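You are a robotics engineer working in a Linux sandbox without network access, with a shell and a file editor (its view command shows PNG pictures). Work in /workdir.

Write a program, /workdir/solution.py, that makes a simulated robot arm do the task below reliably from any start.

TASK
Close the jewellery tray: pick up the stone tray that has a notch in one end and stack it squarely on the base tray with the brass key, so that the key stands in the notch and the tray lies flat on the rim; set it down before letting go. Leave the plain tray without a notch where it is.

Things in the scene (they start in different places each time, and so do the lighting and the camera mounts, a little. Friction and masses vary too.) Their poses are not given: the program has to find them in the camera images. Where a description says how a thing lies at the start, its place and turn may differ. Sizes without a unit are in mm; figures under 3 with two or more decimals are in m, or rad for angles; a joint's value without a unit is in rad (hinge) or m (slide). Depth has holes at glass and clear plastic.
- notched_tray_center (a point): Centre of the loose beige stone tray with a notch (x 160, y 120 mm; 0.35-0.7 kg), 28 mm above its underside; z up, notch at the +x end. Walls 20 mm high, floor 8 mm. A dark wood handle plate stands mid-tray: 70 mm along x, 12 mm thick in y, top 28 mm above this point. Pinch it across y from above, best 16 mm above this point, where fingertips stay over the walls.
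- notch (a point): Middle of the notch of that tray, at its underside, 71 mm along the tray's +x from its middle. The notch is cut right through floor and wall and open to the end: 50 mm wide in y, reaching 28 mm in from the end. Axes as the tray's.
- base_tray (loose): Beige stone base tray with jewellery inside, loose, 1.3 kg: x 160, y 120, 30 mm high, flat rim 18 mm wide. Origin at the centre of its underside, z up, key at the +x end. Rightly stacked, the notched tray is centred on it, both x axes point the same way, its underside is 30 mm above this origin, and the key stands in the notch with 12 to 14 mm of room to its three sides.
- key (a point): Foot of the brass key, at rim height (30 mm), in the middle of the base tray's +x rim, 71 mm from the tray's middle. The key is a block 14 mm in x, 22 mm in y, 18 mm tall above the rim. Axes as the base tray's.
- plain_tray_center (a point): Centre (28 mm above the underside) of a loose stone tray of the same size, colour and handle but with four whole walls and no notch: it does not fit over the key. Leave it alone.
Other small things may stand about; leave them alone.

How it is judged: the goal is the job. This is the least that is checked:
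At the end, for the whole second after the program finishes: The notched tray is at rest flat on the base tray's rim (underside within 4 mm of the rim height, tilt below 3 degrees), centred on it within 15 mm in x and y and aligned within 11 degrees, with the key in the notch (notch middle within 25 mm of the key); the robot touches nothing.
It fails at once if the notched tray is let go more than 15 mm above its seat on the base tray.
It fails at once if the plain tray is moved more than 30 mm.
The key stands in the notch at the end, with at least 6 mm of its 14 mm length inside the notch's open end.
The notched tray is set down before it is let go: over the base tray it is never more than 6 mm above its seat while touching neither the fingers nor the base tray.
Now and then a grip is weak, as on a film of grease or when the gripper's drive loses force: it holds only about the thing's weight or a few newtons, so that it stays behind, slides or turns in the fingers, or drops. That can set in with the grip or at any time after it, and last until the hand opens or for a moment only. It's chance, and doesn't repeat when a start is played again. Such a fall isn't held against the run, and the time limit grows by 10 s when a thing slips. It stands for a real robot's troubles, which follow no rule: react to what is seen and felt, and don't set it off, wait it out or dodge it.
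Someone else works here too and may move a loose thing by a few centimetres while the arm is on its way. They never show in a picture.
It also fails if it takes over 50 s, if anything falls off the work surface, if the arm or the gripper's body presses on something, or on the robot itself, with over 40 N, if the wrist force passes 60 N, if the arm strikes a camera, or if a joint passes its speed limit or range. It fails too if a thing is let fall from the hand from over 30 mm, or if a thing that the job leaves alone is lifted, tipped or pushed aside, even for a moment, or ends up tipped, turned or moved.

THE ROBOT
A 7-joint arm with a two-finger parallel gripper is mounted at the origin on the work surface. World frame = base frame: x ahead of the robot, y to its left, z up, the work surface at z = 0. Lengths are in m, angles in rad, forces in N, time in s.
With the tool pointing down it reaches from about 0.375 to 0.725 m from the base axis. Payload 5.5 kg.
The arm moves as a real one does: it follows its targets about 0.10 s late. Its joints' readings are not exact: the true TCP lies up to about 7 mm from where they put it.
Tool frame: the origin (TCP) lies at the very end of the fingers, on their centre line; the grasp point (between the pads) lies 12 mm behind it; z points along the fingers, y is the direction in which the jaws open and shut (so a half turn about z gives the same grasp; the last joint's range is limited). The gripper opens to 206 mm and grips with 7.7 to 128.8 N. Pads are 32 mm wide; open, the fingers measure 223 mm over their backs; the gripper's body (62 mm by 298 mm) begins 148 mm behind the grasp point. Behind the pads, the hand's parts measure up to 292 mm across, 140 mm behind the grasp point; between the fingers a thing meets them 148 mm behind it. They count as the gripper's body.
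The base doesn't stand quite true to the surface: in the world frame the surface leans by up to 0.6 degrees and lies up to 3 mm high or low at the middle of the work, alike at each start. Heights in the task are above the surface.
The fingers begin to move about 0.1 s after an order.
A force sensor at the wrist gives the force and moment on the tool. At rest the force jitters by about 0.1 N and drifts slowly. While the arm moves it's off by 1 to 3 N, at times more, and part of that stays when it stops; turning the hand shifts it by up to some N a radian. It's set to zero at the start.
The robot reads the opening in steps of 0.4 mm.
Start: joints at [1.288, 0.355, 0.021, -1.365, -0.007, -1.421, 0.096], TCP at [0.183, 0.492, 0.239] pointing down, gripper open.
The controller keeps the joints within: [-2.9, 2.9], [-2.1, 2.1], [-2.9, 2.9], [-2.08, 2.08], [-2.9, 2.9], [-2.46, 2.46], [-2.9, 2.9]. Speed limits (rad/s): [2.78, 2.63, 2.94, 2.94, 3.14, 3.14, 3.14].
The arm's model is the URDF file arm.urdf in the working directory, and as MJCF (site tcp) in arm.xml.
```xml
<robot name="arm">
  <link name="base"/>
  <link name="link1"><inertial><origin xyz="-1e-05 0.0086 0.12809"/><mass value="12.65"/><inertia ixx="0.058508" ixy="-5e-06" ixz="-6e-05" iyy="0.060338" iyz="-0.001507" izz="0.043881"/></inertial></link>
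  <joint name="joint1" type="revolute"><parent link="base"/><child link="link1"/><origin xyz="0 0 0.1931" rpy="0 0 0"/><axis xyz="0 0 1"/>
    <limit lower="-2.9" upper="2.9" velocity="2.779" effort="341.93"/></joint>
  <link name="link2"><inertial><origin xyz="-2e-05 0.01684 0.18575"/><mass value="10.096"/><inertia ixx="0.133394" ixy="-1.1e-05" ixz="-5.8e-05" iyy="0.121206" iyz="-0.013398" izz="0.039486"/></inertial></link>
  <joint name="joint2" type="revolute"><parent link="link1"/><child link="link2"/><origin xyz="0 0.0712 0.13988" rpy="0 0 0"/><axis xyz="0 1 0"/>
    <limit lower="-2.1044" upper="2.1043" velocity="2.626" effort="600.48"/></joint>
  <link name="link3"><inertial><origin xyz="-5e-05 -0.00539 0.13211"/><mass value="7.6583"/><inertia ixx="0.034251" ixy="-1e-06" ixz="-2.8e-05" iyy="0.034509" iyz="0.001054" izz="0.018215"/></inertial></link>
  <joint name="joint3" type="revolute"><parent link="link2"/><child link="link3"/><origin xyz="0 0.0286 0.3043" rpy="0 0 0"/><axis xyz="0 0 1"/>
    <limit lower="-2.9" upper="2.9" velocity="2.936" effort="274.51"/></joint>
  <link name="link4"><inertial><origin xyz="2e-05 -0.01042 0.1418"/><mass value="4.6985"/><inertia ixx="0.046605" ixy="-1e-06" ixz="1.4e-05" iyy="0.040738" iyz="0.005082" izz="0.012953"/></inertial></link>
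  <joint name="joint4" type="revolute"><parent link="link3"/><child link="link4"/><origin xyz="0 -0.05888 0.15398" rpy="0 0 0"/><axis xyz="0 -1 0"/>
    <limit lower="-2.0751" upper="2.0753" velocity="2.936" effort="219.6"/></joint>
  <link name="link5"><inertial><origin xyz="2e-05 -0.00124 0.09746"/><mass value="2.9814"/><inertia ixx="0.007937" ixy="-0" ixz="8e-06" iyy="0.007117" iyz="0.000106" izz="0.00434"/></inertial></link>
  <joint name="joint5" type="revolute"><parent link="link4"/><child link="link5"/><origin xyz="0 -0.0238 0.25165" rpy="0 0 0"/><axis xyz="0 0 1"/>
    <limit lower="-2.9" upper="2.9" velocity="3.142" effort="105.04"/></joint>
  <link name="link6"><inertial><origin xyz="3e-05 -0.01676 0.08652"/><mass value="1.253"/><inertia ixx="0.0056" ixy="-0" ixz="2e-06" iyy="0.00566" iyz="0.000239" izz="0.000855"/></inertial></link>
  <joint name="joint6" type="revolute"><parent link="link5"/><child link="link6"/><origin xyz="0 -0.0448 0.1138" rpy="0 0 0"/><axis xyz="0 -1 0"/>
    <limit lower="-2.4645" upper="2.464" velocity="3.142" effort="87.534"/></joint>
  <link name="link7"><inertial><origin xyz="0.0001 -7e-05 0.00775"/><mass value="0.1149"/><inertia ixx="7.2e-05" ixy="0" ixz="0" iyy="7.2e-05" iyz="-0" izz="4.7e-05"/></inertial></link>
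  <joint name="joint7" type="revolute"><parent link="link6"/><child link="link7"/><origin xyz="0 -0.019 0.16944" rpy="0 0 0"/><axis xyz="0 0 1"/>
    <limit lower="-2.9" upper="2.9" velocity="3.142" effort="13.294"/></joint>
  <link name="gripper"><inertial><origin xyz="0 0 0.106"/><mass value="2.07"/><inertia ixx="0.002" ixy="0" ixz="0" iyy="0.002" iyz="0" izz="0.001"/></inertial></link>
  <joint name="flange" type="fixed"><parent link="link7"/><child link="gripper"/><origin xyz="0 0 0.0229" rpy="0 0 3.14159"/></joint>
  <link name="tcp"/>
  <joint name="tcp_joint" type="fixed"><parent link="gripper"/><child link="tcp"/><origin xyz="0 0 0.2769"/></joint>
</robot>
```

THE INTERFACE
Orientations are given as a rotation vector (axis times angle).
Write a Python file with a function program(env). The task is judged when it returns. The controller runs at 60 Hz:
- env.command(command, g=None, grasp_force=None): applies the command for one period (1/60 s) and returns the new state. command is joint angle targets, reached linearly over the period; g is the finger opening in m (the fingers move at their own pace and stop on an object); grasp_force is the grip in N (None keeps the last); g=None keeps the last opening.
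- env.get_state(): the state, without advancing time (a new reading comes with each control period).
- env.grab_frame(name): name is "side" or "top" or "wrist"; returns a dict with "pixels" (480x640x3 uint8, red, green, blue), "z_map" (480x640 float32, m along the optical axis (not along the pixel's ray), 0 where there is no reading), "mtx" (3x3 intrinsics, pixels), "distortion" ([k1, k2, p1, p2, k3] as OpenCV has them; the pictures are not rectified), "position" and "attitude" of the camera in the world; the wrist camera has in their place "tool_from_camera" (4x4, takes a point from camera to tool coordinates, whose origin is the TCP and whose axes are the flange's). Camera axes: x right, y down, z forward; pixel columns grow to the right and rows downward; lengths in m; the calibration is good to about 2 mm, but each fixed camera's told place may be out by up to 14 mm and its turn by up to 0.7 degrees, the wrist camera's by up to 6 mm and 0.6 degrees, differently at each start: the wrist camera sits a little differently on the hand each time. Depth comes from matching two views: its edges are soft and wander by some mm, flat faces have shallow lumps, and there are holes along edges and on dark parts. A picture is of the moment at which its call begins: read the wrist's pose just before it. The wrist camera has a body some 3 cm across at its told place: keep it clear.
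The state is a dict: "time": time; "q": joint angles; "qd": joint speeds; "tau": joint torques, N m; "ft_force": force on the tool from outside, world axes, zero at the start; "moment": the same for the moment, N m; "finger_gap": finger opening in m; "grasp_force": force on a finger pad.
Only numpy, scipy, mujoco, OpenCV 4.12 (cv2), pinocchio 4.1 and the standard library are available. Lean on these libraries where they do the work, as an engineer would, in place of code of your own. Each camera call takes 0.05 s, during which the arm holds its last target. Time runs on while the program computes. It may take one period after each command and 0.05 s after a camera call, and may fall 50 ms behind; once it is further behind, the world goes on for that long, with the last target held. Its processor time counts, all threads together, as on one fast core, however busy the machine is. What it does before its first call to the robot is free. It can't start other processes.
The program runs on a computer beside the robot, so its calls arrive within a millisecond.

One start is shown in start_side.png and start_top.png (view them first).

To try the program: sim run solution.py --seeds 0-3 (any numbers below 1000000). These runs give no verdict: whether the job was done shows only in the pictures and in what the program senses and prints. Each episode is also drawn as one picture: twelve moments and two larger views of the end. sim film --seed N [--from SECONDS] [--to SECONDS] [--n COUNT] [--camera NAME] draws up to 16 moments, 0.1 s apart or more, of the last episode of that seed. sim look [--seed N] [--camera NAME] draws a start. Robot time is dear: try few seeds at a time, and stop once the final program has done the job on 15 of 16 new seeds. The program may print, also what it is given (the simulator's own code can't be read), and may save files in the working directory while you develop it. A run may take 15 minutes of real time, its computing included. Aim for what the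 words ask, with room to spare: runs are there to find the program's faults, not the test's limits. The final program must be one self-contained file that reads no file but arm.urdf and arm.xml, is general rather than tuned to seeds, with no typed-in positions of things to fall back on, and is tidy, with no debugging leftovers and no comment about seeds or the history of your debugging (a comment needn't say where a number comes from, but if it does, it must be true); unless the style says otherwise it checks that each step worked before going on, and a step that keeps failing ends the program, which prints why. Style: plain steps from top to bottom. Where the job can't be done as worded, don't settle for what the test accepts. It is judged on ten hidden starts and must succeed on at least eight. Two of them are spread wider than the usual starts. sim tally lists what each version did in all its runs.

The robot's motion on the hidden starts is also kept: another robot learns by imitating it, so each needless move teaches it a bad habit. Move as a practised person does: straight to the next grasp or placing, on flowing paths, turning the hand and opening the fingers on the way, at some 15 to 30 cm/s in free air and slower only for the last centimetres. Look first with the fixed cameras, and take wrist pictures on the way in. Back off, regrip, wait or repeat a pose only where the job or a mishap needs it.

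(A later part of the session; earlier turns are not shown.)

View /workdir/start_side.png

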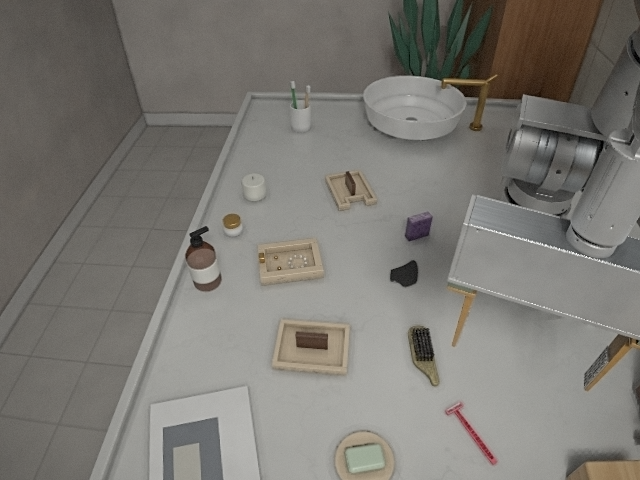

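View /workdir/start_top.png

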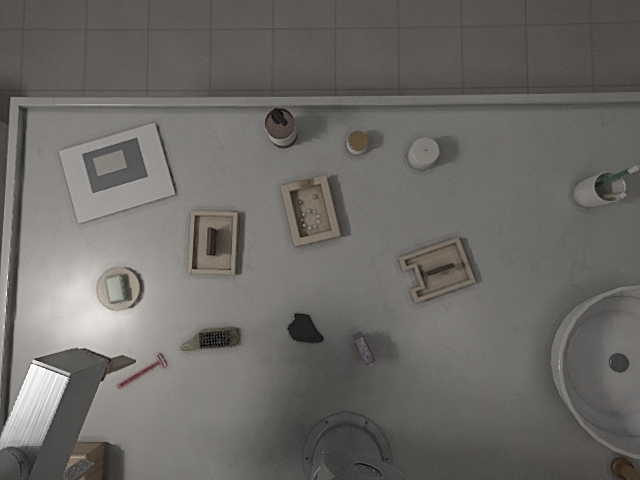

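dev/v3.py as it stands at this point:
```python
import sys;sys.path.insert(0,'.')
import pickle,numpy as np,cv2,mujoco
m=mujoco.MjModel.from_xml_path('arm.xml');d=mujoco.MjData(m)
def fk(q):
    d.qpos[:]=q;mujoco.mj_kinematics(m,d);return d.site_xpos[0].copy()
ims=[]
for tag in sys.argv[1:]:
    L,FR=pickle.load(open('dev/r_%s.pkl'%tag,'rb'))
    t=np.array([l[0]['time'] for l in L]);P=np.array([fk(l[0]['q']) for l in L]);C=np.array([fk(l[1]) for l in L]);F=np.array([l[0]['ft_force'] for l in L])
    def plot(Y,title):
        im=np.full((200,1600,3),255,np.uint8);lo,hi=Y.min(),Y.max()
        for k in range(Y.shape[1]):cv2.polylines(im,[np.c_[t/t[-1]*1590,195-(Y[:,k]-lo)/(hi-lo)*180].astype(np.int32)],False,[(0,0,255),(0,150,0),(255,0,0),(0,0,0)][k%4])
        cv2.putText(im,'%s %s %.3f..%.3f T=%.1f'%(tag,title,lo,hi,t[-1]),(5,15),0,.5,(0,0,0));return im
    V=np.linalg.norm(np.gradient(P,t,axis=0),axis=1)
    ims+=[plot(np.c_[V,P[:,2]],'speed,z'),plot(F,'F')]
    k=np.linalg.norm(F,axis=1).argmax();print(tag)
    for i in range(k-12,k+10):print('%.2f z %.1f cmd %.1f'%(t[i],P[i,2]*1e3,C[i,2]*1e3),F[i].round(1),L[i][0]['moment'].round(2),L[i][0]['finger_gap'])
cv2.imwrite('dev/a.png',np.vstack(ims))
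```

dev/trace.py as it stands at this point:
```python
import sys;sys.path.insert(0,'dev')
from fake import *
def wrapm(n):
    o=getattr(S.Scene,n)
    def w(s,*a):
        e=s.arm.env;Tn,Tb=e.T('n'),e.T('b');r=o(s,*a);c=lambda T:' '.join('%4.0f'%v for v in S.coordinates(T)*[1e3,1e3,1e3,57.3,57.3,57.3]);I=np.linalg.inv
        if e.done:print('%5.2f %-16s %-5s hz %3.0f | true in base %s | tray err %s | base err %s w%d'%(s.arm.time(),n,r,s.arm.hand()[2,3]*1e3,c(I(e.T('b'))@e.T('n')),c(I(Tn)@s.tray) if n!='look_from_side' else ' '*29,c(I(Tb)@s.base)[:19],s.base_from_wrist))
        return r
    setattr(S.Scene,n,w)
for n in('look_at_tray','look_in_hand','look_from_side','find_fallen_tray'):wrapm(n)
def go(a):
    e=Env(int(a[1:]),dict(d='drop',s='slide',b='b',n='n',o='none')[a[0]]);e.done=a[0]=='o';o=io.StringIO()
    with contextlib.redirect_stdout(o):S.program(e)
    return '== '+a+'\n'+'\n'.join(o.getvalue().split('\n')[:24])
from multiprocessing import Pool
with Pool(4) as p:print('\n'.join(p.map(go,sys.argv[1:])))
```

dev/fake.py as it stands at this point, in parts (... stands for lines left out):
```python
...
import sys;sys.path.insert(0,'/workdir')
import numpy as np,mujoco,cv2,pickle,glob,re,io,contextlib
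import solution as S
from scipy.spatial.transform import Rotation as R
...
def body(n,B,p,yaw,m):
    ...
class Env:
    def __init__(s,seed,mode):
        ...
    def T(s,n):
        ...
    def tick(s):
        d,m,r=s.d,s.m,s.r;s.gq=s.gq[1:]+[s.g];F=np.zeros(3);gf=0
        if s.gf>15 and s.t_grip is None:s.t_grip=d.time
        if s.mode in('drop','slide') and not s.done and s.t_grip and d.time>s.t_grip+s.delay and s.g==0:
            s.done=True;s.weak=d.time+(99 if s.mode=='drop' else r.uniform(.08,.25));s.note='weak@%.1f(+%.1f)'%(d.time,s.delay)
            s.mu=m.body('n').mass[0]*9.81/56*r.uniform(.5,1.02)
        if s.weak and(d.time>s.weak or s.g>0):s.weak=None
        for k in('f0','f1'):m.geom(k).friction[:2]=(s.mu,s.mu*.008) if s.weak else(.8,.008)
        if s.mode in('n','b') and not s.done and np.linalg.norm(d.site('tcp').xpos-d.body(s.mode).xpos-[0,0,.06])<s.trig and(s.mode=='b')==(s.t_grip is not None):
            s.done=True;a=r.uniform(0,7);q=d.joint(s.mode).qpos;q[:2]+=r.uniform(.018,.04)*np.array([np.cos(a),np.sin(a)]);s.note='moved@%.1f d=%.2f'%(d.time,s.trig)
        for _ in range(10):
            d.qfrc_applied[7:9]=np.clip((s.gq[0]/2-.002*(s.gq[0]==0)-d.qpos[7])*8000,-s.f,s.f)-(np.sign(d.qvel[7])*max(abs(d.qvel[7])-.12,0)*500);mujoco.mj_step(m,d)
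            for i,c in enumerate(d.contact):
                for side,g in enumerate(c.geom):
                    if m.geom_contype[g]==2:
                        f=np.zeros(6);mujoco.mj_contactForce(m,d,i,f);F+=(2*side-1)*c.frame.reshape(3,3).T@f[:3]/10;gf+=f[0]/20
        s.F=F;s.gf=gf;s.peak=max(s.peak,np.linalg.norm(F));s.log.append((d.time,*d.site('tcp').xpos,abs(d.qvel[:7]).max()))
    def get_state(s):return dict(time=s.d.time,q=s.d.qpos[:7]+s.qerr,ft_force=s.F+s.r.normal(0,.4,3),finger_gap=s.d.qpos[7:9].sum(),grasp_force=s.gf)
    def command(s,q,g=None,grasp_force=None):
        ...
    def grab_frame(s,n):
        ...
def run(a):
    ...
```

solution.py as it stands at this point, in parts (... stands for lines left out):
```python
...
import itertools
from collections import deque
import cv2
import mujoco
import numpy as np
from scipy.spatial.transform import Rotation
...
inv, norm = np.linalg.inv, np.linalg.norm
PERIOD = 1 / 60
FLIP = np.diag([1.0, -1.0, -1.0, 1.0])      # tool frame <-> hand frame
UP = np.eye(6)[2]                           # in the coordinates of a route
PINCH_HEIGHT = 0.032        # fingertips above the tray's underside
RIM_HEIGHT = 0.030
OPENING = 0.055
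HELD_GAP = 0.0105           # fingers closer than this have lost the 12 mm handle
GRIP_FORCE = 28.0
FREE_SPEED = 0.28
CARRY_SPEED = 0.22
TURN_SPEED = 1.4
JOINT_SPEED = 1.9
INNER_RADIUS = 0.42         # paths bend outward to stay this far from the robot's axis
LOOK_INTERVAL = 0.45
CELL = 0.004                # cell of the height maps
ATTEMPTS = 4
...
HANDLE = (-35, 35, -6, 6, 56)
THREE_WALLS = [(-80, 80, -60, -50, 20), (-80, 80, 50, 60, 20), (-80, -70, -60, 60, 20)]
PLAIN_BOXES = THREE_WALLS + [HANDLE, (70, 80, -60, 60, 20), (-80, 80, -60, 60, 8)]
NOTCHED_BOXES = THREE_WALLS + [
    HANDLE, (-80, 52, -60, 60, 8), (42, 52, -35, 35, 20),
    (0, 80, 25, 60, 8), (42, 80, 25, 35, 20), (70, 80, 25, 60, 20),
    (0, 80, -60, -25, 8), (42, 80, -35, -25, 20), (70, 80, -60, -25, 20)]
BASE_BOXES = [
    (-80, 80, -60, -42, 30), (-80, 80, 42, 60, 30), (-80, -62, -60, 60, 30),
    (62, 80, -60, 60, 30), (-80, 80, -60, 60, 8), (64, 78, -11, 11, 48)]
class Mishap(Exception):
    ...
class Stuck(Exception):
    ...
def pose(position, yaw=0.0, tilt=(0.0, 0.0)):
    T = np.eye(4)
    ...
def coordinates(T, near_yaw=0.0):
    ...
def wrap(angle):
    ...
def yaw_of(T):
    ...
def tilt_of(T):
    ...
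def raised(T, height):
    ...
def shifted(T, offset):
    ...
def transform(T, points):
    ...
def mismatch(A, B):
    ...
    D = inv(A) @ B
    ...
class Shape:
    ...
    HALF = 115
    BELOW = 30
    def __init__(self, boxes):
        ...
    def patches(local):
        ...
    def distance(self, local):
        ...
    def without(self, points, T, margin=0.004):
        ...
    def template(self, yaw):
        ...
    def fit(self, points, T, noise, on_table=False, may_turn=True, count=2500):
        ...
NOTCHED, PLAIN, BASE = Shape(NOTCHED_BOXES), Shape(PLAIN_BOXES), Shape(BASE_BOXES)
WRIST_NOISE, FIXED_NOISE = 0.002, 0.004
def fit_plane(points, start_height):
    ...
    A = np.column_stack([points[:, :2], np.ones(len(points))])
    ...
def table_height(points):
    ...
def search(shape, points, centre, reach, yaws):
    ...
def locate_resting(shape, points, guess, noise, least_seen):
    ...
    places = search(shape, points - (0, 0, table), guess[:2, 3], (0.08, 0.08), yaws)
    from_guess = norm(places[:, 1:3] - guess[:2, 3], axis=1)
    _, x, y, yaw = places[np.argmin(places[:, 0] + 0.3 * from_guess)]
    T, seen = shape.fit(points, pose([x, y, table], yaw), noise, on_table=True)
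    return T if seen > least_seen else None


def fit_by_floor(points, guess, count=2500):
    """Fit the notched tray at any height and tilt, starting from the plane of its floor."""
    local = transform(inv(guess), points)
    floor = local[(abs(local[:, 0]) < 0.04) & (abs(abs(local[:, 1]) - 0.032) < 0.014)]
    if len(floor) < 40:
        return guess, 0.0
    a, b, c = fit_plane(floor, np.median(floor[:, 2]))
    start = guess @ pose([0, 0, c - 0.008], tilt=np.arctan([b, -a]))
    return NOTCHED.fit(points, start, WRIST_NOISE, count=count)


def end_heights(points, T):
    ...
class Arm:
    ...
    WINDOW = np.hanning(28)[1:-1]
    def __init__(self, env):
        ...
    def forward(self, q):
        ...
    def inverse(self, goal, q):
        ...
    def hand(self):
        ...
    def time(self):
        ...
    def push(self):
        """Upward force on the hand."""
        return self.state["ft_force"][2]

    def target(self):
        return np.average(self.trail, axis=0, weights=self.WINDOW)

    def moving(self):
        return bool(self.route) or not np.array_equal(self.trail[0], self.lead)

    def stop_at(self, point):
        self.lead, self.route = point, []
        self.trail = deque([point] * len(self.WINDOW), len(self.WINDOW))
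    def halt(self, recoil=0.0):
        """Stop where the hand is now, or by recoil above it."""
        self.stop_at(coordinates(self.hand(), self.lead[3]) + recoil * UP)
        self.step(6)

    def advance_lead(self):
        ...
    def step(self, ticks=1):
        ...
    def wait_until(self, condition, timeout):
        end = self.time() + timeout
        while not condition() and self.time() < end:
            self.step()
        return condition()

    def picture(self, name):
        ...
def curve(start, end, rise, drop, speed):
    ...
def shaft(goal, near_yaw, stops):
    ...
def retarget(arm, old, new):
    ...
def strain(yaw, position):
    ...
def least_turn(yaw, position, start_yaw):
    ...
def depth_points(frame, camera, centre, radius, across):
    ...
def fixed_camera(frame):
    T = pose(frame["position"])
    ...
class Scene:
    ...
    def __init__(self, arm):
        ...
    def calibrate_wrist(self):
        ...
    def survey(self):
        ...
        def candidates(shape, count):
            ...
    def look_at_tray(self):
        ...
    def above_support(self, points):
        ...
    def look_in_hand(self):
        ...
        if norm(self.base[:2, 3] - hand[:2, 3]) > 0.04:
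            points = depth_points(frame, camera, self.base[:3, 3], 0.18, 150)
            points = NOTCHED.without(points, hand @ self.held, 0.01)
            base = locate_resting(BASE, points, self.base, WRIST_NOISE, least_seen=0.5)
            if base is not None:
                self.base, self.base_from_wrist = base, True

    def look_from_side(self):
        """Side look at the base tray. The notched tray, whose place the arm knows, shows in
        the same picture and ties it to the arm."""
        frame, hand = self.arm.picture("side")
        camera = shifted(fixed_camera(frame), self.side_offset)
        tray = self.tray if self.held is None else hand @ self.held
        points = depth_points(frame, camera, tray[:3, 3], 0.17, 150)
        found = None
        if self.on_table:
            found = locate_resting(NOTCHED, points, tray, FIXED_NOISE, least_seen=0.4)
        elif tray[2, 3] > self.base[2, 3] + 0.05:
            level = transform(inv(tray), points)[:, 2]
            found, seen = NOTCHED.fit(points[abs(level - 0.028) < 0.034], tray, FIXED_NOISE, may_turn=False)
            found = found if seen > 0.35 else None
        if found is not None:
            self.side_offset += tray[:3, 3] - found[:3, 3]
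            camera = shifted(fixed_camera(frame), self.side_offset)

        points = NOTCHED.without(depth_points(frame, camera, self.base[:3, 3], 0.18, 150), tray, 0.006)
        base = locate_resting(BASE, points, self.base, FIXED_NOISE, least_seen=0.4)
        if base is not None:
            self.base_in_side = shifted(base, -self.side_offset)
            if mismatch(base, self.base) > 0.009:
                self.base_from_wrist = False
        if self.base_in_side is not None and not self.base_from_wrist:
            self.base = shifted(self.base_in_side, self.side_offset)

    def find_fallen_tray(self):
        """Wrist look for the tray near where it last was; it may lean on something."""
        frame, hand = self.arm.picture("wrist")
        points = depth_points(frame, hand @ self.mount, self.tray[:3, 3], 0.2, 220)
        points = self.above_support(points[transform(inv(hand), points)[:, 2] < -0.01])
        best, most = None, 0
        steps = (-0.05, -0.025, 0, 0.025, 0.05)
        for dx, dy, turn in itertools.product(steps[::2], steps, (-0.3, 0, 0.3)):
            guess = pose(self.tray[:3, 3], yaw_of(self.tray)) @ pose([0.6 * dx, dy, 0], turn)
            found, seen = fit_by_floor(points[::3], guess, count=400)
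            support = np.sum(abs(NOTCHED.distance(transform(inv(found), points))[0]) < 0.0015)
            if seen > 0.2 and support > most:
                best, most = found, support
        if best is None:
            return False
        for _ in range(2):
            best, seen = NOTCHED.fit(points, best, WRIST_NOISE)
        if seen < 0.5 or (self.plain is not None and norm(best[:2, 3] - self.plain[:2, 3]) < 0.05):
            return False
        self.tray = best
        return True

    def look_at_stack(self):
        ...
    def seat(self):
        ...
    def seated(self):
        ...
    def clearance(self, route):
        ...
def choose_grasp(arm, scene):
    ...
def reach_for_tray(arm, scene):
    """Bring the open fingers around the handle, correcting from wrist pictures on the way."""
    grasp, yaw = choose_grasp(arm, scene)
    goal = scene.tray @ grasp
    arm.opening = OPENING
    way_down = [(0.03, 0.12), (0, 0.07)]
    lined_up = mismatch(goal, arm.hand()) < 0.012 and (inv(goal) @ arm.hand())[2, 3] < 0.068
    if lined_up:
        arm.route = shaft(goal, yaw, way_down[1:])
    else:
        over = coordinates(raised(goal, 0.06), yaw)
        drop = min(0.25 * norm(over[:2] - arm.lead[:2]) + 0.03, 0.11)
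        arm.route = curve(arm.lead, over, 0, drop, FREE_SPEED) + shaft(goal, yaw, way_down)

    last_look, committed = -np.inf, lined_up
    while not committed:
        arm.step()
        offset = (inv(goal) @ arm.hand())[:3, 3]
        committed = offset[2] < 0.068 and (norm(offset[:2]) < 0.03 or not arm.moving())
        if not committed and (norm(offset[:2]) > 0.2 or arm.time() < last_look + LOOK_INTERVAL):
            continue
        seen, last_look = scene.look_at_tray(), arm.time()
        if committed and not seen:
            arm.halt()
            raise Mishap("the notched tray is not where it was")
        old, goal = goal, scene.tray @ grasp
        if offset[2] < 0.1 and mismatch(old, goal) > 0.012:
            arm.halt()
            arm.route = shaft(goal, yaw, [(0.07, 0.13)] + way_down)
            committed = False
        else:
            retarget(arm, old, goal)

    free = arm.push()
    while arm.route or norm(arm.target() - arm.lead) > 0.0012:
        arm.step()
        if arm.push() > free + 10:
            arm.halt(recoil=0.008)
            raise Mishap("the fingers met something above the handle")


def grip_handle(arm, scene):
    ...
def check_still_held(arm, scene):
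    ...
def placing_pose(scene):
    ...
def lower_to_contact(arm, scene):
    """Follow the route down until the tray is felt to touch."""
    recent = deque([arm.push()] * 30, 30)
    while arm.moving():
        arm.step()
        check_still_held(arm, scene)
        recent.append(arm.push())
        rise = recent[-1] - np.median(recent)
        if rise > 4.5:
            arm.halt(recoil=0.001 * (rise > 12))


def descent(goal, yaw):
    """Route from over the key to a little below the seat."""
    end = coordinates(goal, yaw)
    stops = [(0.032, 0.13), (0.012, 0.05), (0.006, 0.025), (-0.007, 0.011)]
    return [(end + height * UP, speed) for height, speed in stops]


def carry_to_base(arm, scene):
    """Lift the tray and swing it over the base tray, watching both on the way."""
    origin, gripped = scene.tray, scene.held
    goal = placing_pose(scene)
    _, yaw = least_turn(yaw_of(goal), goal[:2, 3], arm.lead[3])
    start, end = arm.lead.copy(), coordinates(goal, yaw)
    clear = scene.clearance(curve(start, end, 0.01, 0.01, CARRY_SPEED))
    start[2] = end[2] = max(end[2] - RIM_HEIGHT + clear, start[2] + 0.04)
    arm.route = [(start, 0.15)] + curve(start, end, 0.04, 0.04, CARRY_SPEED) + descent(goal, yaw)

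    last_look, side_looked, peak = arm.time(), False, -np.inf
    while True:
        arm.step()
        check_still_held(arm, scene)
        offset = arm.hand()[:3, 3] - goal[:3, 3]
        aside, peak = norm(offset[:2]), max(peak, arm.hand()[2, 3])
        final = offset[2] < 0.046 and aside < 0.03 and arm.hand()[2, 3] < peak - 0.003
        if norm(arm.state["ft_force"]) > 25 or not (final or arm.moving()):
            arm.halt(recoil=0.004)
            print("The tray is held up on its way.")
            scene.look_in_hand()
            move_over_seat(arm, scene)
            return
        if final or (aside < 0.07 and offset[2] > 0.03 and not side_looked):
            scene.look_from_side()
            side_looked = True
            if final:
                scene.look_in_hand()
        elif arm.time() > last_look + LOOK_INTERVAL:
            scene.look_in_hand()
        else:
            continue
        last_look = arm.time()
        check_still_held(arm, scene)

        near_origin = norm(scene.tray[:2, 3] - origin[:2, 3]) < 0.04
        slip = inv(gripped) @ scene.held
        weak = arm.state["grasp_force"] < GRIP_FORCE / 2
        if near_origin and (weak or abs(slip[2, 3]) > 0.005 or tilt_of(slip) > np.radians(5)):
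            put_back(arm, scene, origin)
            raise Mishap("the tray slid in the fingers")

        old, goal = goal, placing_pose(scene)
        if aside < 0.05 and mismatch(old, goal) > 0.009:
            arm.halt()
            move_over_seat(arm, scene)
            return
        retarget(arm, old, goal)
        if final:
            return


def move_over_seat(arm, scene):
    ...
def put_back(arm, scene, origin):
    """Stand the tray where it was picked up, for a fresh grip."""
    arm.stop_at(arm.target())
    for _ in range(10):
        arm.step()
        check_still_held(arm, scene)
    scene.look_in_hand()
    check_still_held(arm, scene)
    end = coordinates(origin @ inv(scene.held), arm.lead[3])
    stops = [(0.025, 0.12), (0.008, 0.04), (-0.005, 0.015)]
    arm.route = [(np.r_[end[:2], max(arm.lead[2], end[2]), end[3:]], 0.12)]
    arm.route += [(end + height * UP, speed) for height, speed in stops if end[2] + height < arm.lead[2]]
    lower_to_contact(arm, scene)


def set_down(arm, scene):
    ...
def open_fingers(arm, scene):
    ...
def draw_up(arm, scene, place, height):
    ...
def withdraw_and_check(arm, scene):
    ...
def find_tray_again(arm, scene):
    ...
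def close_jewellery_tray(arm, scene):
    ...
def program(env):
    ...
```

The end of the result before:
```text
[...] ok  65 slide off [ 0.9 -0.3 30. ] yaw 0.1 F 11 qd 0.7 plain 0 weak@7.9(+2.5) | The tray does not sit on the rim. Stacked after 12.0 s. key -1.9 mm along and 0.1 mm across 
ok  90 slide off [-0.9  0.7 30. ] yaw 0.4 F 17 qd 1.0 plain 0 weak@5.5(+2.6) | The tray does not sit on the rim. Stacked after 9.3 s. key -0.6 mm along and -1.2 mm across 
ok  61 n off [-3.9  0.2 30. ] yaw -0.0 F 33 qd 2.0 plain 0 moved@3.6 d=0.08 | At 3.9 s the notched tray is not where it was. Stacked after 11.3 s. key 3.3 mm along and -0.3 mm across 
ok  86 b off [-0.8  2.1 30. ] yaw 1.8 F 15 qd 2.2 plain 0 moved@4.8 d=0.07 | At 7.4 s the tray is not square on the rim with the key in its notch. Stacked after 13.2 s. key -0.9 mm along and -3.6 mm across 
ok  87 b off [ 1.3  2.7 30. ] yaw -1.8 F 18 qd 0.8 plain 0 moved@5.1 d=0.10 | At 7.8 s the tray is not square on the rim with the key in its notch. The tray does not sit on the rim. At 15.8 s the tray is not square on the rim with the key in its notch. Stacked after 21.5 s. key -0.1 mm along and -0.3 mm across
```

```bash
cd /workdir; python3 - <<'E'
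s=open('solution.py').read()
def rep(a,b):
    global s
    assert s.count(a)==1,a
    s=s.replace(a,b)
rep('self.base, FIXED_NOISE, least_seen=0.4)','self.base, FIXED_NOISE, least_seen=0.3)')
rep('''        steps = (-0.05, -0.025, 0, 0.025, 0.05)
        for dx, dy, turn in itertools.product(steps[::2], steps, (-0.3, 0, 0.3)):''','''        for dx, dy, turn in itertools.product((-0.03, 0, 0.03), np.linspace(-0.05, 0.05, 5), (-0.3, 0, 0.3)):''')
rep('[0.6 * dx,','[dx,')
rep('''        arm.route = curve(arm.lead, over, 0, drop, FREE_SPEED) + shaft(goal, yaw, way_down)
''','''        start = arm.lead + max(over[2] - 0.02 - arm.lead[2], 0) * UP
        arm.route = [(start, 0.15)] + curve(start, over, 0, drop, FREE_SPEED) + shaft(goal, yaw, way_down)
''')
rep('''    last_look, committed = -np.inf, lined_up
''','''    # The last picture is taken while the fingertips are still clear of the handle.
    last_look, committed = -np.inf, lined_up
''')
rep('''    last_look, side_looked, peak =''','''    # Wrist looks at intervals, a side look on nearing the base tray, and both above the key.
    last_look, side_looked, peak =''')
open('solution.py','w').write(s)
E
export OMP_NUM_THREADS=1 OPENBLAS_NUM_THREADS=1; python3 dev/fake.py b,drop 48 96 > dev/f.txt; grep -c ^ok dev/f.txt; grep -E -A3 "^BAD" dev/f.txt | grep -v ^ok| cut -c1-250; grep -E "^ok.*(At.*At|not s|held)" dev/f.txt; sim run solution.py --seeds 100-103
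```

```text
95
BAD 61 b off [-9.1  2.  30. ] yaw 0.6 F 18 qd 2.1 plain 0 moved@6.8 d=0.08 | Stacked after 10.5 s. The key stands 6.2 mm along and -2.8 mm across from the middle of the notch.

ok  87 b off [ 0.   2.1 30. ] yaw -1.5 F 18 qd 0.8 plain 0 moved@5.1 d=0.10 | At 7.8 s the tray is not square on the rim with the key in its notch. At 14.2 s the tray is not square on the rim with the key in its notch. Stacked after 20.0 s. key 0.9 mm along and -0.2 mm across 
ok  93 drop off [-5.1 -1.5 30. ] yaw -0.1 F 15 qd 2.1 plain 0 weak@5.2(+2.3) | At 5.5 s the tray slipped out of the fingers. At 11.8 s the tray is not square on the rim with the key in its notch. Stacked after 17.5 s. key 5.2 mm along and 0.9 mm across 
seed 100: ran (9.35 s, 0.15 s of it while the program computed)
  peaks (forces smoothed over 0.04 s; joint_speed as a share of its limit): {'wrist_N': 28.5, 'joint_speed': 0.47}
  printed:
    Stacked after 8.0 s. The key stands 0.1 mm along and 2.6 mm across from the middle of the notch.
seed 101: ran (12.14 s, 0.12 s of it while the program computed)
  peaks (forces smoothed over 0.04 s; joint_speed as a share of its limit): {'wrist_N': 35.04, 'joint_speed': 0.24}
  printed:
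    Stacked after 10.8 s. The key stands -2.2 mm along and 0.2 mm across from the middle of the notch.
seed 102: ran (11.3 s, 0.13 s of it while the program computed)
  peaks (forces smoothed over 0.04 s; joint_speed as a share of its limit): {'wrist_N': 9.63, 'joint_speed': 0.55}; upsets: ['notched_tray was moved 26 mm at 3.1 s']
  printed:
    Stacked after 9.9 s. The key stands 0.0 mm along and 3.0 mm across from the middle of the notch.
seed 103: ran (9.49 s, 0.11 s of it while the program computed)
  peaks (forces smoothed over 0.04 s; joint_speed as a share of its limit): {'wrist_N': 7.24, 'joint_speed': 0.52}; upsets: ['notched_tray was moved 18 mm at 1.2 s']
  printed:
    Stacked after 8.1 s. The key stands 1.7 mm along and -0.1 mm across from the middle of the notch.
seed 100 drawn, picture: /workdir/pics/film_19_100.png
seed 101 drawn, picture: /workdir/pics/film_19_101.png
seed 102 drawn, picture: /workdir/pics/film_19_102.png
seed 103 drawn, picture: /workdir/pics/film_19_103.png
4 run
```

```bash
cd /workdir; rm dev/ev_* dev/r_*; cat solution.py dev/rec.py > dev/try.py; sim run dev/try.py --seeds 101; t=$(ls dev/r_* | sed 's/.*r_//;s/.pkl//'); python3 dev/v3.py $t; tail -5 dev/ev_$t.txt
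```

View /workdir/dev/a.png

```text
seed 101: ran (12.14 s, 0.12 s of it while the program computed)
  peaks (forces smoothed over 0.04 s; joint_speed as a share of its limit): {'wrist_N': 35.04, 'joint_speed': 0.24}
  printed:
    Stacked after 10.8 s. The key stands -2.2 mm along and 0.2 mm across from the middle of the notch.
    tag 7358
seed 101 drawn, picture: /workdir/pics/film_20_101.png
1 run
7358
9.41 z 70.6 cmd 69.3 [-0.5 -0.2 -5.3] [-0.04 -0.03  0.02] 0.011847
9.43 z 70.4 cmd 69.2 [-0.4 -0.2 -5.5] [-0.06 -0.03  0.02] 0.011847
9.44 z 70.2 cmd 69.0 [-0.6 -0.2 -5.4] [-0.07 -0.05 -0.01] 0.011847
9.46 z 70.0 cmd 68.8 [-0.4 -0.1 -5.1] [-0.04 -0.02  0.01] 0.011847
9.47 z 69.8 cmd 68.6 [-0.5 -0.2 -5.1] [-0.06 -0.03  0.01] 0.011847
9.49 z 69.6 cmd 68.4 [-0.4 -0.2 -5.3] [-0.05 -0.03  0.02] 0.011847
9.51 z 69.4 cmd 68.2 [-0.3  0.1 -5.3] [-0.03 -0.03  0.02] 0.011847
9.53 z 69.2 cmd 68.1 [-0.4 -0.1 -5.2] [-0.05 -0.02  0.01] 0.011847
9.54 z 69.0 cmd 67.9 [-0.6  0.  -4.4] [0.04 0.03 0.01] 0.011847
9.56 z 68.8 cmd 67.7 [-0.5  0.5 -3. ] [-0.05  0.    0.01] 0.011847
9.57 z 68.7 cmd 67.5 [-2.5  3.5 15. ] [ 0.72  0.58 -0.11] 0.011847
9.59 z 68.6 cmd 69.7 [-6.8  4.2 32.9] [ 0.95  1.91 -0.12] 0.011847
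9.66 z 68.6 cmd 69.7 [-6.6  5.1 34.8] [ 1.19  1.82 -0.17] 0.011847
9.68 z 68.7 cmd 69.7 [-6.6  5.1 34.6] [ 1.23  1.8  -0.16] 0.011847
9.69 z 68.6 cmd 69.7 [-6.6  5.1 34.7] [ 1.2   1.81 -0.15] 0.011847
9.71 z 68.6 cmd 69.7 [-6.6  5.1 34.7] [ 1.23  1.81 -0.15] 0.011847
9.72 z 68.6 cmd 69.7 [-6.5  5.1 34.7] [ 1.22  1.82 -0.16] 0.011847
9.74 z 68.6 cmd 69.7 [-6.6  5.1 34.7] [ 1.21  1.82 -0.14] 0.011847
9.76 z 68.5 cmd 69.7 [-1.6  0.3 -0.4] [0.05 0.18 0.02] 0.012924
9.78 z 68.5 cmd 69.7 [-2.8 -1.4 -0.5] [-0.14  0.25  0.01] 0.014719
9.79 z 68.6 cmd 69.7 [2.3 0.5 2.4] [ 0.06 -0.35  0.02] 0.017591
9.81 z 68.5 cmd 69.7 [-2.2 -0.1 -0.2] [-0.    0.15  0.02] 0.020463
 8.03 look_from_side  None  46ms hand [544.1, -31.1, 123.2, 66.1] tray [543.9, -34.4, 92.0, -113.7] base [550.7, 31.6, 6.5, -105.8] w1 held [0.2, -0.1, -31.5, -179.3, -0.5, 0.2]
 8.34 look_from_side  None  52ms hand [551.0, 23.0, 112.6, 72.8] tray [550.9, 21.3, 82.3, -106.8] base [550.7, 31.6, 6.5, -105.8] w1 held [0.2, -0.1, -31.5, -179.3, -0.5, 0.2]
 8.41 look_in_hand    None  26ms hand [552.3, 28.7, 107.1, 73.4] tray [552.7, 29.1, 75.6, -106.3] base [550.7, 31.6, 6.5, -105.8] w1 held [0.4, -0.1, -31.5, -179.8, -0.5, 0.2]
 9.59 look_in_hand    None  25ms hand [550.5, 31.1, 68.6, 73.9] tray [550.6, 31.1, 37.2, -105.4] base [550.7, 31.6, 6.5, -105.8] w1 held [-0.0, -0.1, -31.4, -179.3, -0.5, 0.5]
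10.79 look_at_stack   [-0.00223725  0.00021199]  35ms hand [542.9, -2.1, 147.3, 73.9] tray [551.1, 30.6, 37.3, -105.6] base [550.7, 31.6, 6.5, -105.8] w1 held None
```

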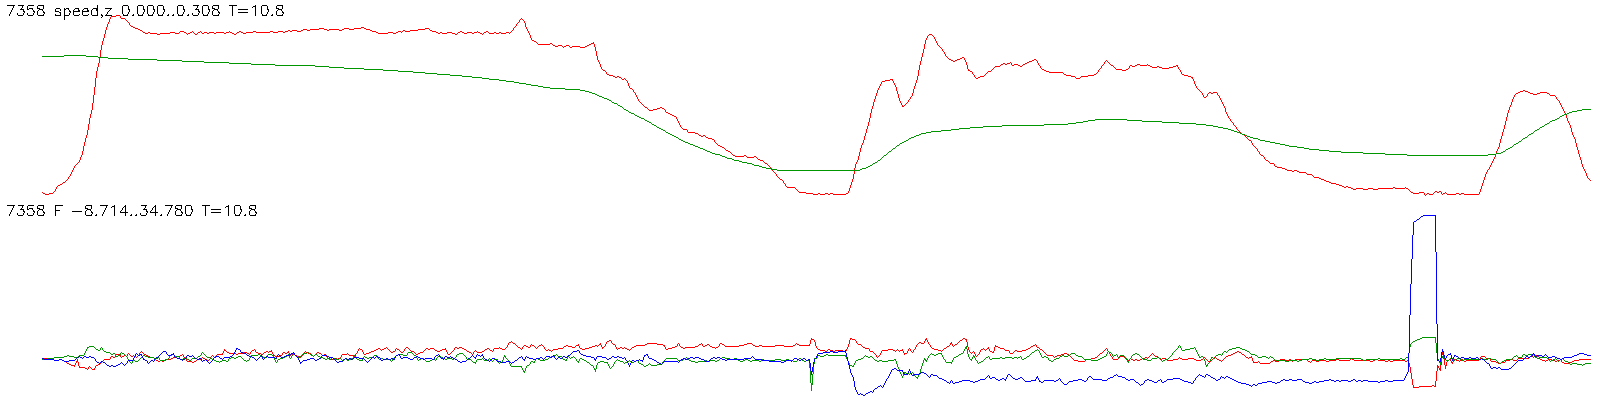

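```bash
cd /workdir; python3 - <<'E'
s=open('solution.py').read()
def rep(a,b):
    global s
    assert s.count(a)==1,a
    s=s.replace(a,b)
rep('self.step(6)','self.step()')
rep('GRIP_FORCE = 28.0','GRIP_FORCE = 24.0')
rep('(0.012, 0.05), (0.006, 0.025), (-0.007, 0.011)','(0.012, 0.055), (0.0045, 0.025), (-0.007, 0.008)')
rep('(-0.005, 0.015)','(-0.005, 0.012)')
rep('''until the tray is felt to touch."""
    recent = deque([arm.push()] * 30, 30)
''','''until the tray is felt to touch. The force reading is
    steadier when creeping, so a lighter touch counts then."""
    recent = deque([arm.push()] * 20, 20)
''')
rep('''        if rise > 4.5:
            arm.halt(recoil=0.001 * (rise > 12))''','''        creeping = arm.trail[0][2] - arm.lead[2] < 0.015 * PERIOD * len(arm.trail)
        if rise > (2.0 if creeping else 4.5):
            arm.halt(recoil=0.0015 * (rise > 12))''')
rep('''        creeping = arm.trail[0][2] - arm.lead[2] < 0.015 * PERIOD * len(arm.trail)
        if rise > (2.0 if creeping else 4.5):''','''        if rise > (2.0 if arm.speed() < 0.015 else 4.5):''')
rep('''    def moving(self):''','''    def speed(self):
        """Mean speed of the lead over the window."""
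        return norm(np.diff(self.trail, axis=0)[:, :3], axis=1).mean() / PERIOD

    def moving(self):''')
open('solution.py','w').write(s)
E
cat > dev/t7.py <<'E'
E
sed -i 's|/56\*r.uniform|/48*r.uniform|' dev/fake.py; export OMP_NUM_THREADS=1 OPENBLAS_NUM_THREADS=1; python3 dev/fake.py none,drop,slide 100 132 > dev/f.txt; grep -c ^ok dev/f.txt; grep -E -A3 "^BAD" dev/f.txt | grep -v ^ok| cut -c1-250; grep -E "^ok.*(At.*At|not s|held)" dev/f.txt
rm dev/ev_* dev/r_*; cat solution.py dev/rec.py > dev/try.py; sim run dev/try.py --seeds 1,101; python3 dev/v3.py $(ls dev/r_* | sed 's/.*r_//;s/.pkl//') >/dev/null; cut -c1-220 dev/ev_1746.txt
```

View /workdir/dev/a.png

```text
94
BAD 106 drop off [ 0.7  1.4 30. ] yaw -0.1 F 175 qd 0.9 plain 0 weak@5.5(+2.6) | At 5.8 s the tray slipped out of the fingers.
Stacked after 12.1 s. The key stands -1.5 mm along and -1.9 mm across from the middle of the notch.

--
BAD 126 drop off [ 3.  -2.2 30. ] yaw 0.2 F 132 qd 1.8 plain 0 weak@7.3(+2.4) | At 7.8 s the tray slipped out of the fingers.
Stacked after 15.9 s. The key stands -2.7 mm along and 2.3 mm across from the middle of the notch.

ok  113 slide off [ 1.6  0.7 30. ] yaw -0.1 F 11 qd 2.1 plain 0 weak@7.2(+2.4) | The tray does not sit on the rim. Stacked after 11.2 s. key -3.7 mm along and 0.1 mm across 
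ok  126 slide off [-2.2 -2.  30. ] yaw 0.3 F 12 qd 1.5 plain 0 weak@7.3(+2.4) | The tray does not sit on the rim. Stacked after 11.6 s. key 1.3 mm along and 0.8 mm across 
ok  131 slide off [ 3.4  0.2 30. ] yaw 0.1 F 29 qd 1.1 plain 0 weak@4.7(+0.3) | At 4.9 s the tray slipped out of the fingers. The tray is held up on its way. Stacked after 12.2 s. key -3.0 mm along and -0.2 mm across 
seed 1: ran (14.92 s, 0.21 s of it while the program computed)
  peaks (forces smoothed over 0.04 s; joint_speed as a share of its limit): {'wrist_N': 44.8, 'joint_speed': 0.41}
  printed:
    The tray does not sit on the rim.
    The tray does not sit on the rim.
    The tray does not sit on the rim.
    Stopped: the tray, still held, will not sit on the rim.
    tag 1746
seed 101: ran (14.09 s, 0.11 s of it while the program computed)
  peaks (forces smoothed over 0.04 s; joint_speed as a share of its limit): {'wrist_N': 20.7, 'joint_speed': 0.24}
  printed:
    At 6.0 s the tray slipped out of the fingers.
    Stacked after 12.7 s. The key stands -1.9 mm along and -1.7 mm across from the middle of the notch.
    tag 7358
seed 1 drawn, picture: /workdir/pics/film_22_1.png
seed 101 drawn, picture: /workdir/pics/film_22_101.png
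2 run
 0.05 survey          None 376ms hand [183.2, 491.6, 238.1, 69.6] tray [515.1, -435.5, 0.2, 36.0] base [634.8, 75.5, 0.4, -58.6] w0 held None
 0.23 look_from_side  None  69ms hand [183.2, 491.6, 238.1, 69.6] tray [515.1, -435.5, 0.2, 36.0] base [638.2, 75.3, -7.9, -60.6] w0 held None
 3.50 look_at_tray    False  41ms hand [512.3, -240.9, 193.3, 44.1] tray [515.1, -435.5, 0.2, 36.0] base [638.2, 75.3, -7.9, -60.6] w0 held None
 3.97 look_at_tray    True  50ms hand [525.5, -367.0, 166.9, 39.4] tray [526.1, -460.4, 9.5, 34.7] base [638.2, 75.3, -7.9, -60.6] w0 held None
 4.43 look_at_tray    True  54ms hand [524.3, -444.8, 123.8, 35.5] tray [526.0, -460.1, 9.2, 34.9] base [638.2, 75.3, -7.9, -60.6] w0 held None
 4.65 look_at_tray    True  52ms hand [529.0, -460.0, 106.5, 34.9] tray [526.4, -459.6, 9.1, 34.9] base [638.2, 75.3, -7.9, -60.6] w0 held None
 5.35 look_from_side  None  70ms hand [525.0, -460.6, 43.6, 34.8] tray [526.4, -459.6, 9.1, 34.9] base [636.9, 74.2, -7.9, -60.4] w0 held None
 5.63 clearance       0.062   4ms hand [525.5, -459.9, 40.7, 34.9] tray [526.4, -459.6, 9.1, 34.9] base [636.9, 74.2, -7.9, -60.4] w0 held [0.9, 0.0, -31.6, 0.0, 0.0, 0.0]
 6.12 look_in_hand    None  37ms hand [524.5, -457.4, 63.5, 34.7] tray [524.3, -457.0, 32.0, 34.8] base [636.9, 74.2, -7.9, -60.4] w0 held [0.1, 0.2, -31.4, 0.1, -0.1, 0.6]
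 6.60 look_in_hand    None  49ms hand [543.7, -385.6, 109.7, 21.8] tray [543.8, -385.5, 78.3, 22.2] base [636.9, 74.2, -7.9, -60.4] w0 held [0.2, 0.1, -31.4, 0.3, -0.0, 0.6]
 7.08 look_in_hand    None  56ms hand [563.8, -282.4, 117.1, 2.7] tray [564.2, -282.2, 85.7, 2.7] base [636.9, 74.2, -7.9, -60.4] w0 held [0.4, 0.1, -31.4, 0.0, -0.1, 0.5]
 7.57 look_in_hand    None  72ms hand [585.4, -177.7, 118.6, -15.6] tray [585.9, -177.6, 87.2, -15.7] base [651.4, 54.1, 6.5, -59.7] w1 held [0.4, 0.2, -31.4, -0.0, -0.1, 0.5]
 8.05 look_in_hand    None  74ms hand [618.2, -99.5, 131.1, -31.6] tray [618.7, -99.4, 99.7, -31.7] base [651.7, 55.1, 6.8, -59.7] w1 held [0.0, 0.2, -31.4, -0.1, -0.1, 0.6]
 8.50 look_from_side  None  60ms hand [640.7, -7.9, 126.1, -47.7] tray [640.4, -11.2, 95.0, -47.2] base [637.8, 74.8, -8.0, -60.4] w0 held [0.0, 0.2, -31.4, -0.1, -0.1, 0.6]
 8.98 look_in_hand    None  28ms hand [647.3, 64.5, 105.1, -58.9] tray [647.7, 64.4, 73.7, -58.7] base [637.8, 74.8, -8.0, -60.4] w0 held [0.3, -0.0, -31.4, 0.2, -0.1, 0.6]
 9.07 look_from_side  None  61ms hand [642.4, 71.9, 97.1, -59.5] tray [643.7, 70.4, 67.3, -59.2] base [629.8, 90.7, -7.9, -58.8] w0 held [0.3, -0.0, -31.4, 0.2, -0.1, 0.6]
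 9.13 look_in_hand    None  37ms hand [639.4, 75.8, 91.3, -59.7] tray [639.6, 75.5, 59.9, -59.5] base [629.8, 90.7, -7.9, -58.8] w0 held [0.4, -0.1, -31.4, 0.3, -0.1, 0.6]
 9.78 look_in_hand    None  31ms hand [627.1, 90.3, 89.2, -59.1] tray [627.3, 89.7, 57.7, -59.2] base [629.8, 90.7, -7.9, -58.8] w0 held [0.7, 0.0, -31.4, -0.1, -0.1, 0.6]
 9.83 look_from_side  None  55ms hand [627.2, 91.3, 89.1, -59.0] tray [627.3, 89.7, 57.7, -59.2] base [629.8, 90.7, -7.9, -58.8] w0 held [0.7, 0.0, -31.4, -0.1, -0.1, 0.6]
10.58 look_in_hand    None  29ms hand [629.0, 91.3, 66.7, -58.7] tray [630.1, 90.6, 35.9, -58.5] base [629.8, 90.7, -7.9, -58.8] w0 held [1.2, 0.6, -30.8, 0.1, 0.5, -0.1]
11.25 look_in_hand    None  28ms hand [630.8, 91.5, 89.1, -58.9] tray [631.7, 91.0, 58.8, -58.9] base [629.8, 90.7, -7.9, -58.8] w0 held [0.8, 0.4, -30.2, 0.0, 0.3, -0.2]
11.30 look_from_side  None  60ms hand [630.8, 91.5, 89.8, -58.9] tray [631.7, 91.0, 58.8, -58.9] base [629.8, 90.7, -7.9, -58.8] w0 held [0.8, 0.4, -30.2, 0.0, 0.3, -0.2]
12.05 look_in_hand    None  35ms hand [628.1, 90.7, 65.4, -58.8] tray [628.4, 90.7, 35.9, -58.5] base [629.8, 90.7, -7.9, -58.8] w0 held [0.2, 0.3, -29.5, 0.3, 0.6, -0.2]
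12.70 look_in_hand    None  30ms hand [631.3, 92.3, 87.8, -58.9] tray [632.0, 92.4, 58.7, -58.6] base [629.8, 90.7, -7.9, -58.8] w0 held [0.3, 0.6, -29.1, 0.3, 0.3, -0.2]
12.75 look_from_side  None  60ms hand [631.3, 92.3, 88.5, -58.9] tray [632.0, 92.4, 58.7, -58.6] base [629.8, 90.7, -7.9, -58.8] w0 held [0.3, 0.6, -29.1, 0.3, 0.3, -0.2]
13.50 look_in_hand    None  37ms hand [628.2, 91.5, 64.2, -58.9] tray [629.4, 90.3, 35.8, -58.6] base [629.8, 90.7, -7.9, -58.8] w0 held [1.7, 0.5, -28.4, 0.3, 0.5, -0.2]
```

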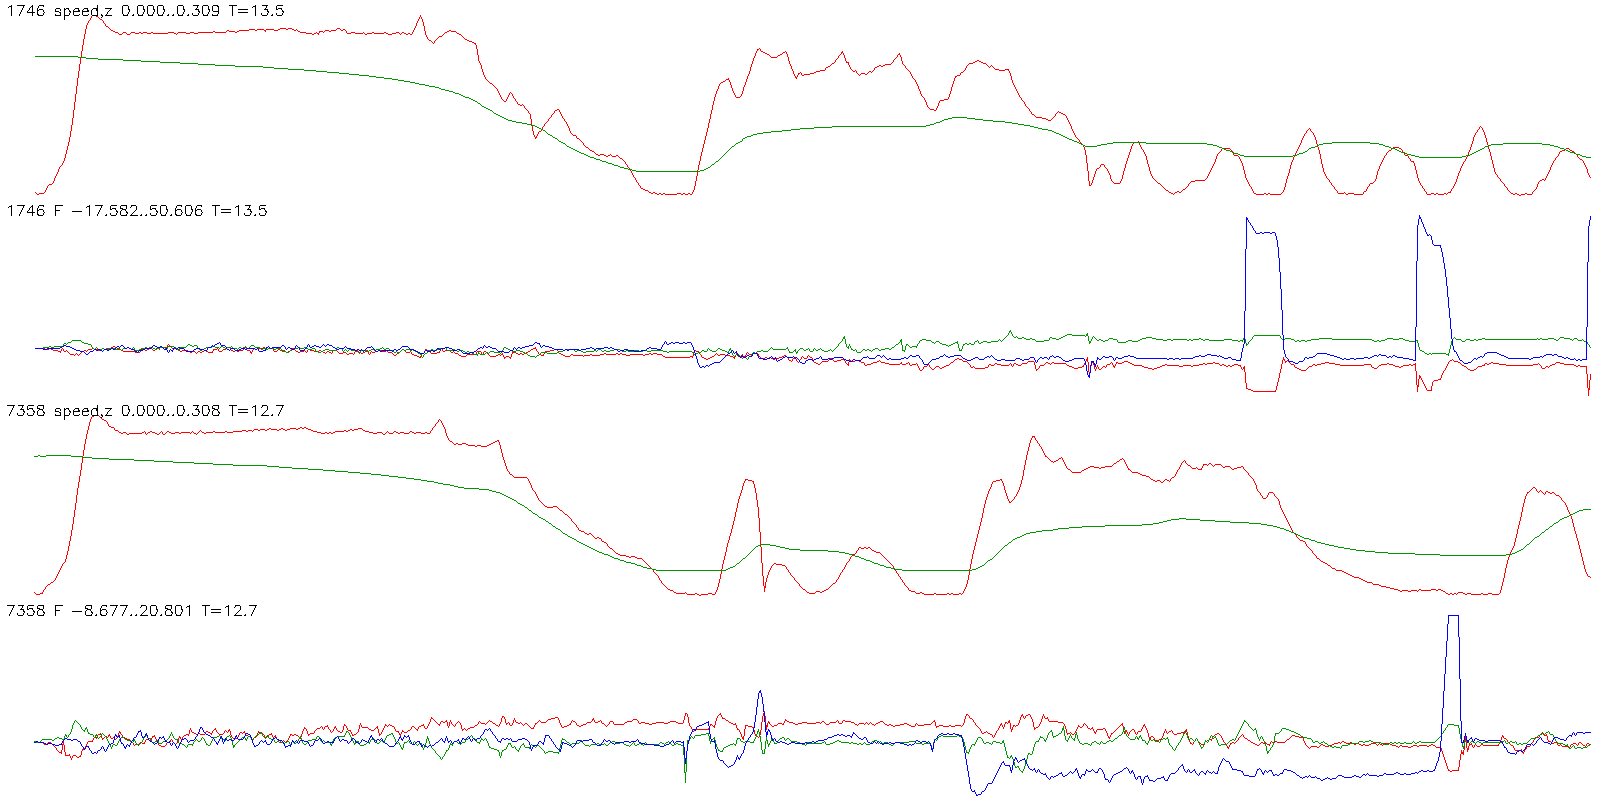

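```bash
cd /workdir; python3 - <<'E'
s=open('solution.py').read()
def rep(a,b):
    global s
    assert s.count(a)==1,a
    s=s.replace(a,b)
def between(a,b,new):
    global s
    i=s.index(a);j=s.index(b,i);s=s[:i]+new+s[j:]
rep('GRIP_FORCE = 24.0','GRIP_FORCE = 22.0')
rep('''def fit_by_floor(''','''def locate_carried(points, guess, lift):
    """Pose of the notched tray, turned as in the guess and about lift above the table."""
    if len(points) < 300:
        return None
    underside = table_height(points) + lift
    points = points[abs(points[:, 2] - underside - 0.028) < 0.034]
    places = search(NOTCHED, points - (0, 0, underside), guess[:2, 3], (0.06, 0.06), [yaw_of(guess)])
    _, x, y, _ = places[np.argmin(places[:, 0])]
    T, seen = NOTCHED.fit(points, shifted(guess, (x, y, underside) - guess[:3, 3]), FIXED_NOISE, may_turn=False)
    return T if seen > 0.4 else None


def fit_by_floor(''')
between('    def look_from_side','    def find_fallen_tray','''    def look_from_side(self):
        """Side look at the base tray. The notched tray, whose place the arm knows, shows in
        the same picture and ties it to the arm. A wrist sighting of the base tray is better,
        and stands unless the base tray is seen to have moved."""
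        frame, hand = self.arm.picture("side")
        tray = self.tray if self.held is None else hand @ self.held
        lift = tray[2, 3] - self.base[2, 3]
        camera = shifted(fixed_camera(frame), self.side_offset)
        points = depth_points(frame, camera, tray[:3, 3], 0.18, 150)
        found = None
        if self.on_table:
            found = locate_resting(NOTCHED, points, tray, FIXED_NOISE, least_seen=0.4)
        elif lift > 0.05:
            found = locate_carried(points, tray, lift)
        if found is not None:
            self.side_offset += tray[:3, 3] - found[:3, 3]
            camera = shifted(fixed_camera(frame), self.side_offset)
        elif not self.on_table:
            return

        points = NOTCHED.without(depth_points(frame, camera, self.base[:3, 3], 0.18, 150), tray, 0.006)
        base = locate_resting(BASE, points, self.base, FIXED_NOISE, least_seen=0.35)
        if base is not None:
            before, self.base_in_side = self.base_in_side, shifted(base, -self.side_offset)
            moved = before is None or mismatch(before, self.base_in_side) > 0.012
            if moved and found is not None and mismatch(base, self.base) > 0.012:
                self.base_from_wrist = False
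        if not self.base_from_wrist:
            if found is not None and self.base_in_side is not None:
                self.base = shifted(self.base_in_side, self.side_offset)
            if self.on_table:
                self.base[2, 3] = tray[2, 3]

''')
open('solution.py','w').write(s)
E
cat > dev/replay.py <<'E'
import sys;sys.path.insert(0,'.')
import solution as S
from solution import *
import pickle,glob
c=lambda T:' '.join('%6.1f'%v for v in (coordinates(T)*[1e3,1e3,1e3,57.3,57.3,57.3])[:4])
o=Shape.fit;log=[]
def fit(s,*a,**k):
    T,v=o(s,*a,**k);log.append('%s %s seen %.2f'%('B' if s is BASE else 'N',c(T),v));return T,v
Shape.fit=fit
class E:
    def get_state(s):return s.f[1]
    def grab_frame(s,n):assert n==s.f[0],n;return s.f[2]
for f in sorted(glob.glob('dev/r_*.pkl')):
    L,FR=pickle.load(open(f,'rb'));ev=[l.split() for l in open(f.replace('r_','ev_').replace('pkl','txt')) if 'clearance' not in l]
    e=E();e.f=FR[0];a=Arm(e);s=Scene(a);s.calibrate_wrist();e.f=FR[1];s.survey();print(f,len(FR),len(ev));pn=None
    for fr,l in zip(FR[2:],ev[1:][-26:]):
        e.f=fr;a.state=fr[1];n=l[1];log.clear()
        if n=='look_in_hand' and s.held is None:s.held=inv(H)@s.tray;s.on_table=False
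        if n=='look_at_tray' and s.held is not None:s.tray=a.hand()@s.held;s.held=None;s.on_table=True
        if n=='look_at_stack':break
        getattr(s,n)();H=a.hand()
        if s.held is None:H[2,3]=s.tray[2,3]+.032
        if n=='look_from_side':print(l[0],'hz %.0f'%(a.hand()[2,3]*1e3),log,'-> base',c(s.base),s.base_from_wrist,(s.side_offset*1e3).round())
E
python3 dev/replay.py; export OMP_NUM_THREADS=1 OPENBLAS_NUM_THREADS=1;sed -i 's|/48\*r.uniform|/44*r.uniform|' dev/fake.py; python3 dev/trace.py d106 d126 | cut -c1-130
```

```text
dev/r_1746.pkl 26 25
0.23 hz 238 ['N  519.8 -459.0    5.1   35.3 seen 0.86', 'B  638.2   75.3   -7.9  -60.6 seen 1.00'] -> base  638.2   75.3    0.2  -60.6 False [-5. 23. -5.]
5.35 hz 44 ['N  529.0 -533.8   -3.0   20.0 seen 0.14', 'B  636.9   74.2   -7.9  -60.4 seen 1.00'] -> base  638.2   75.3    9.1  -60.6 False [-5. 23. -5.]
8.50 hz 126 ['N  629.4    9.8   81.5  -47.8 seen 0.69', 'B  649.8   57.3    5.3  -60.3 seen 0.81'] -> base  651.7   55.0    6.8  -59.7 True [7. 6. 8.]
9.07 hz 97 ['N  641.7   72.0   64.9  -59.5 seen 0.74', 'B  651.7   57.5    6.4  -59.2 seen 0.32'] -> base  651.7   55.0    6.8  -59.7 True [8. 6. 9.]
9.83 hz 89 ['N  627.4   90.1   58.6  -59.0 seen 0.74', 'B  646.3   66.8    4.8  -58.0 seen 0.36'] -> base  651.7   55.0    6.8  -59.7 True [8. 6. 8.]
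11.30 hz 90 ['N  631.7   89.4   59.5  -58.8 seen 0.73', 'B  646.7   65.4    5.2  -58.6 seen 0.35'] -> base  651.7   55.0    6.8  -59.7 True [8. 8. 8.]
12.75 hz 89 ['N  631.9   93.7   59.3  -58.7 seen 0.73', 'B  646.7   65.7    5.1  -60.7 seen 0.35'] -> base  651.7   55.0    6.8  -59.7 True [8. 7. 9.]
dev/r_7358.pkl 21 20
0.21 hz 238 ['N  513.5 -437.4   13.3 -169.5 seen 0.84', 'B  547.2   34.3   -5.4 -106.2 seen 1.00'] -> base  547.2   34.3    0.8 -106.2 False [ -1.   5. -13.]
5.21 hz 45 ['N  522.7 -510.9    0.2 -173.4 seen 0.36', 'B  547.2   33.4   -5.0 -106.6 seen 1.00'] -> base  547.2   34.3   10.2 -106.2 False [ -1.   5. -13.]
7.19 hz 44 ['N  499.7 -509.7    2.1  174.9 seen 0.26', 'B  546.8   34.3   -5.5 -106.1 seen 1.00'] -> base  547.2   34.3   10.1 -106.2 False [ -1.   5. -13.]
9.97 hz 124 ['N  541.1  -29.0   79.6 -113.6 seen 0.77', 'B  549.8   33.5    7.3 -106.3 seen 0.81'] -> base  550.7   31.7    6.5 -105.8 True [2. 5. 0.]
10.29 hz 113 ['N  551.3   24.7   80.9 -106.6 seen 0.77', 'B  549.3   33.3    6.9 -106.2 seen 0.50'] -> base  550.7   31.7    6.5 -105.8 True [1. 4. 0.]
== d106
 5.48 look_from_side   None  hz 113 | true in base   28  -47   80    7    0   -0 | tray err                               | base e
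 5.70 look_from_side   None  hz 105 | true in base   21  -15   54    2    1  -14 | tray err                               | base e
 5.77 look_in_hand     None  hz 102 | true in base   16   -8   46    1    0  -11 | tray err    1    2   -3   -1   -1   -1 | base e
 6.03 look_in_hand     None  hz  86 | true in base    2    1   30   -0    0   -0 | tray err    1    0   -0   -0   -0   -0 | base e
Stacked after 7.1 s. The key stands -1.9 mm along and -1.3 mm across from the middle of the notch.

== d126
 7.30 look_in_hand     None  hz 121 | true in base   -7  -63   86  -41    0   -0 | tray err    3   -2    2    2    0   -0 | base e
 7.38 look_from_side   None  hz 119 | true in base   -3  -55   77  -34   -2   -4 | tray err                               | base e
At 7.6 s the tray slipped out of the fingers.
 7.82 look_at_tray     False hz 126 | true in base    1  -49   35  -20   25   -0 | tray err  -12   16   48   -8  -20   -8 | base e
 8.68 find_fallen_tray True  hz 170 | true in base    1  -50   34  -19   20    0 | tray err    2   -3    4   -0   -0   -0 | base e
 8.77 look_at_tray     True  hz 170 | true in base    1  -50   34  -19   20    0 | tray err    2   -4    4   -0   -0   -0 | base e
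 9.23 look_at_tray     True  hz 166 | true in base    1  -50   34  -19   20    0 | tray err    2   -4    3   -0   -0   -0 | base e
 9.70 look_at_tray     True  hz 128 | true in base    1  -50   34  -19   20    0 | tray err    2   -4    2   -0   -0   -0 | base e
10.42 look_from_side   None  hz  68 | true in base    1  -50   34  -19   20    0 | tray err                               | base e
11.12 look_in_hand     None  hz  90 | true in base    0  -49   67  -19   20    0 | tray err    1   -3    5    0   -0   -0 | base e
11.20 look_from_side   None  hz 103 | true in base    1  -48   79  -18   19   -0 | tray err                               | base e
11.67 look_in_hand     None  hz 130 | true in base    0  -11   93   -4    5    0 | tray err    1   -3    1    0   -1   -0 | base e
11.90 look_from_side   None  hz 107 | true in base   -1    0   68   -0    1    0 | tray err                               | base e
11.97 look_in_hand     None  hz 100 | true in base   -2    0   61   -0    1    0 | tray err    1   -4    0   -0   -0   -0 | base e
13.12 look_in_hand     None  hz  64 | true in base   -1   -1   30    0    0    0 | tray err    1   -4    2   -0   -0   -0 | base e
Stacked after 14.3 s. The key stands 0.3 mm along and 0.7 mm across from the middle of the notch.
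```

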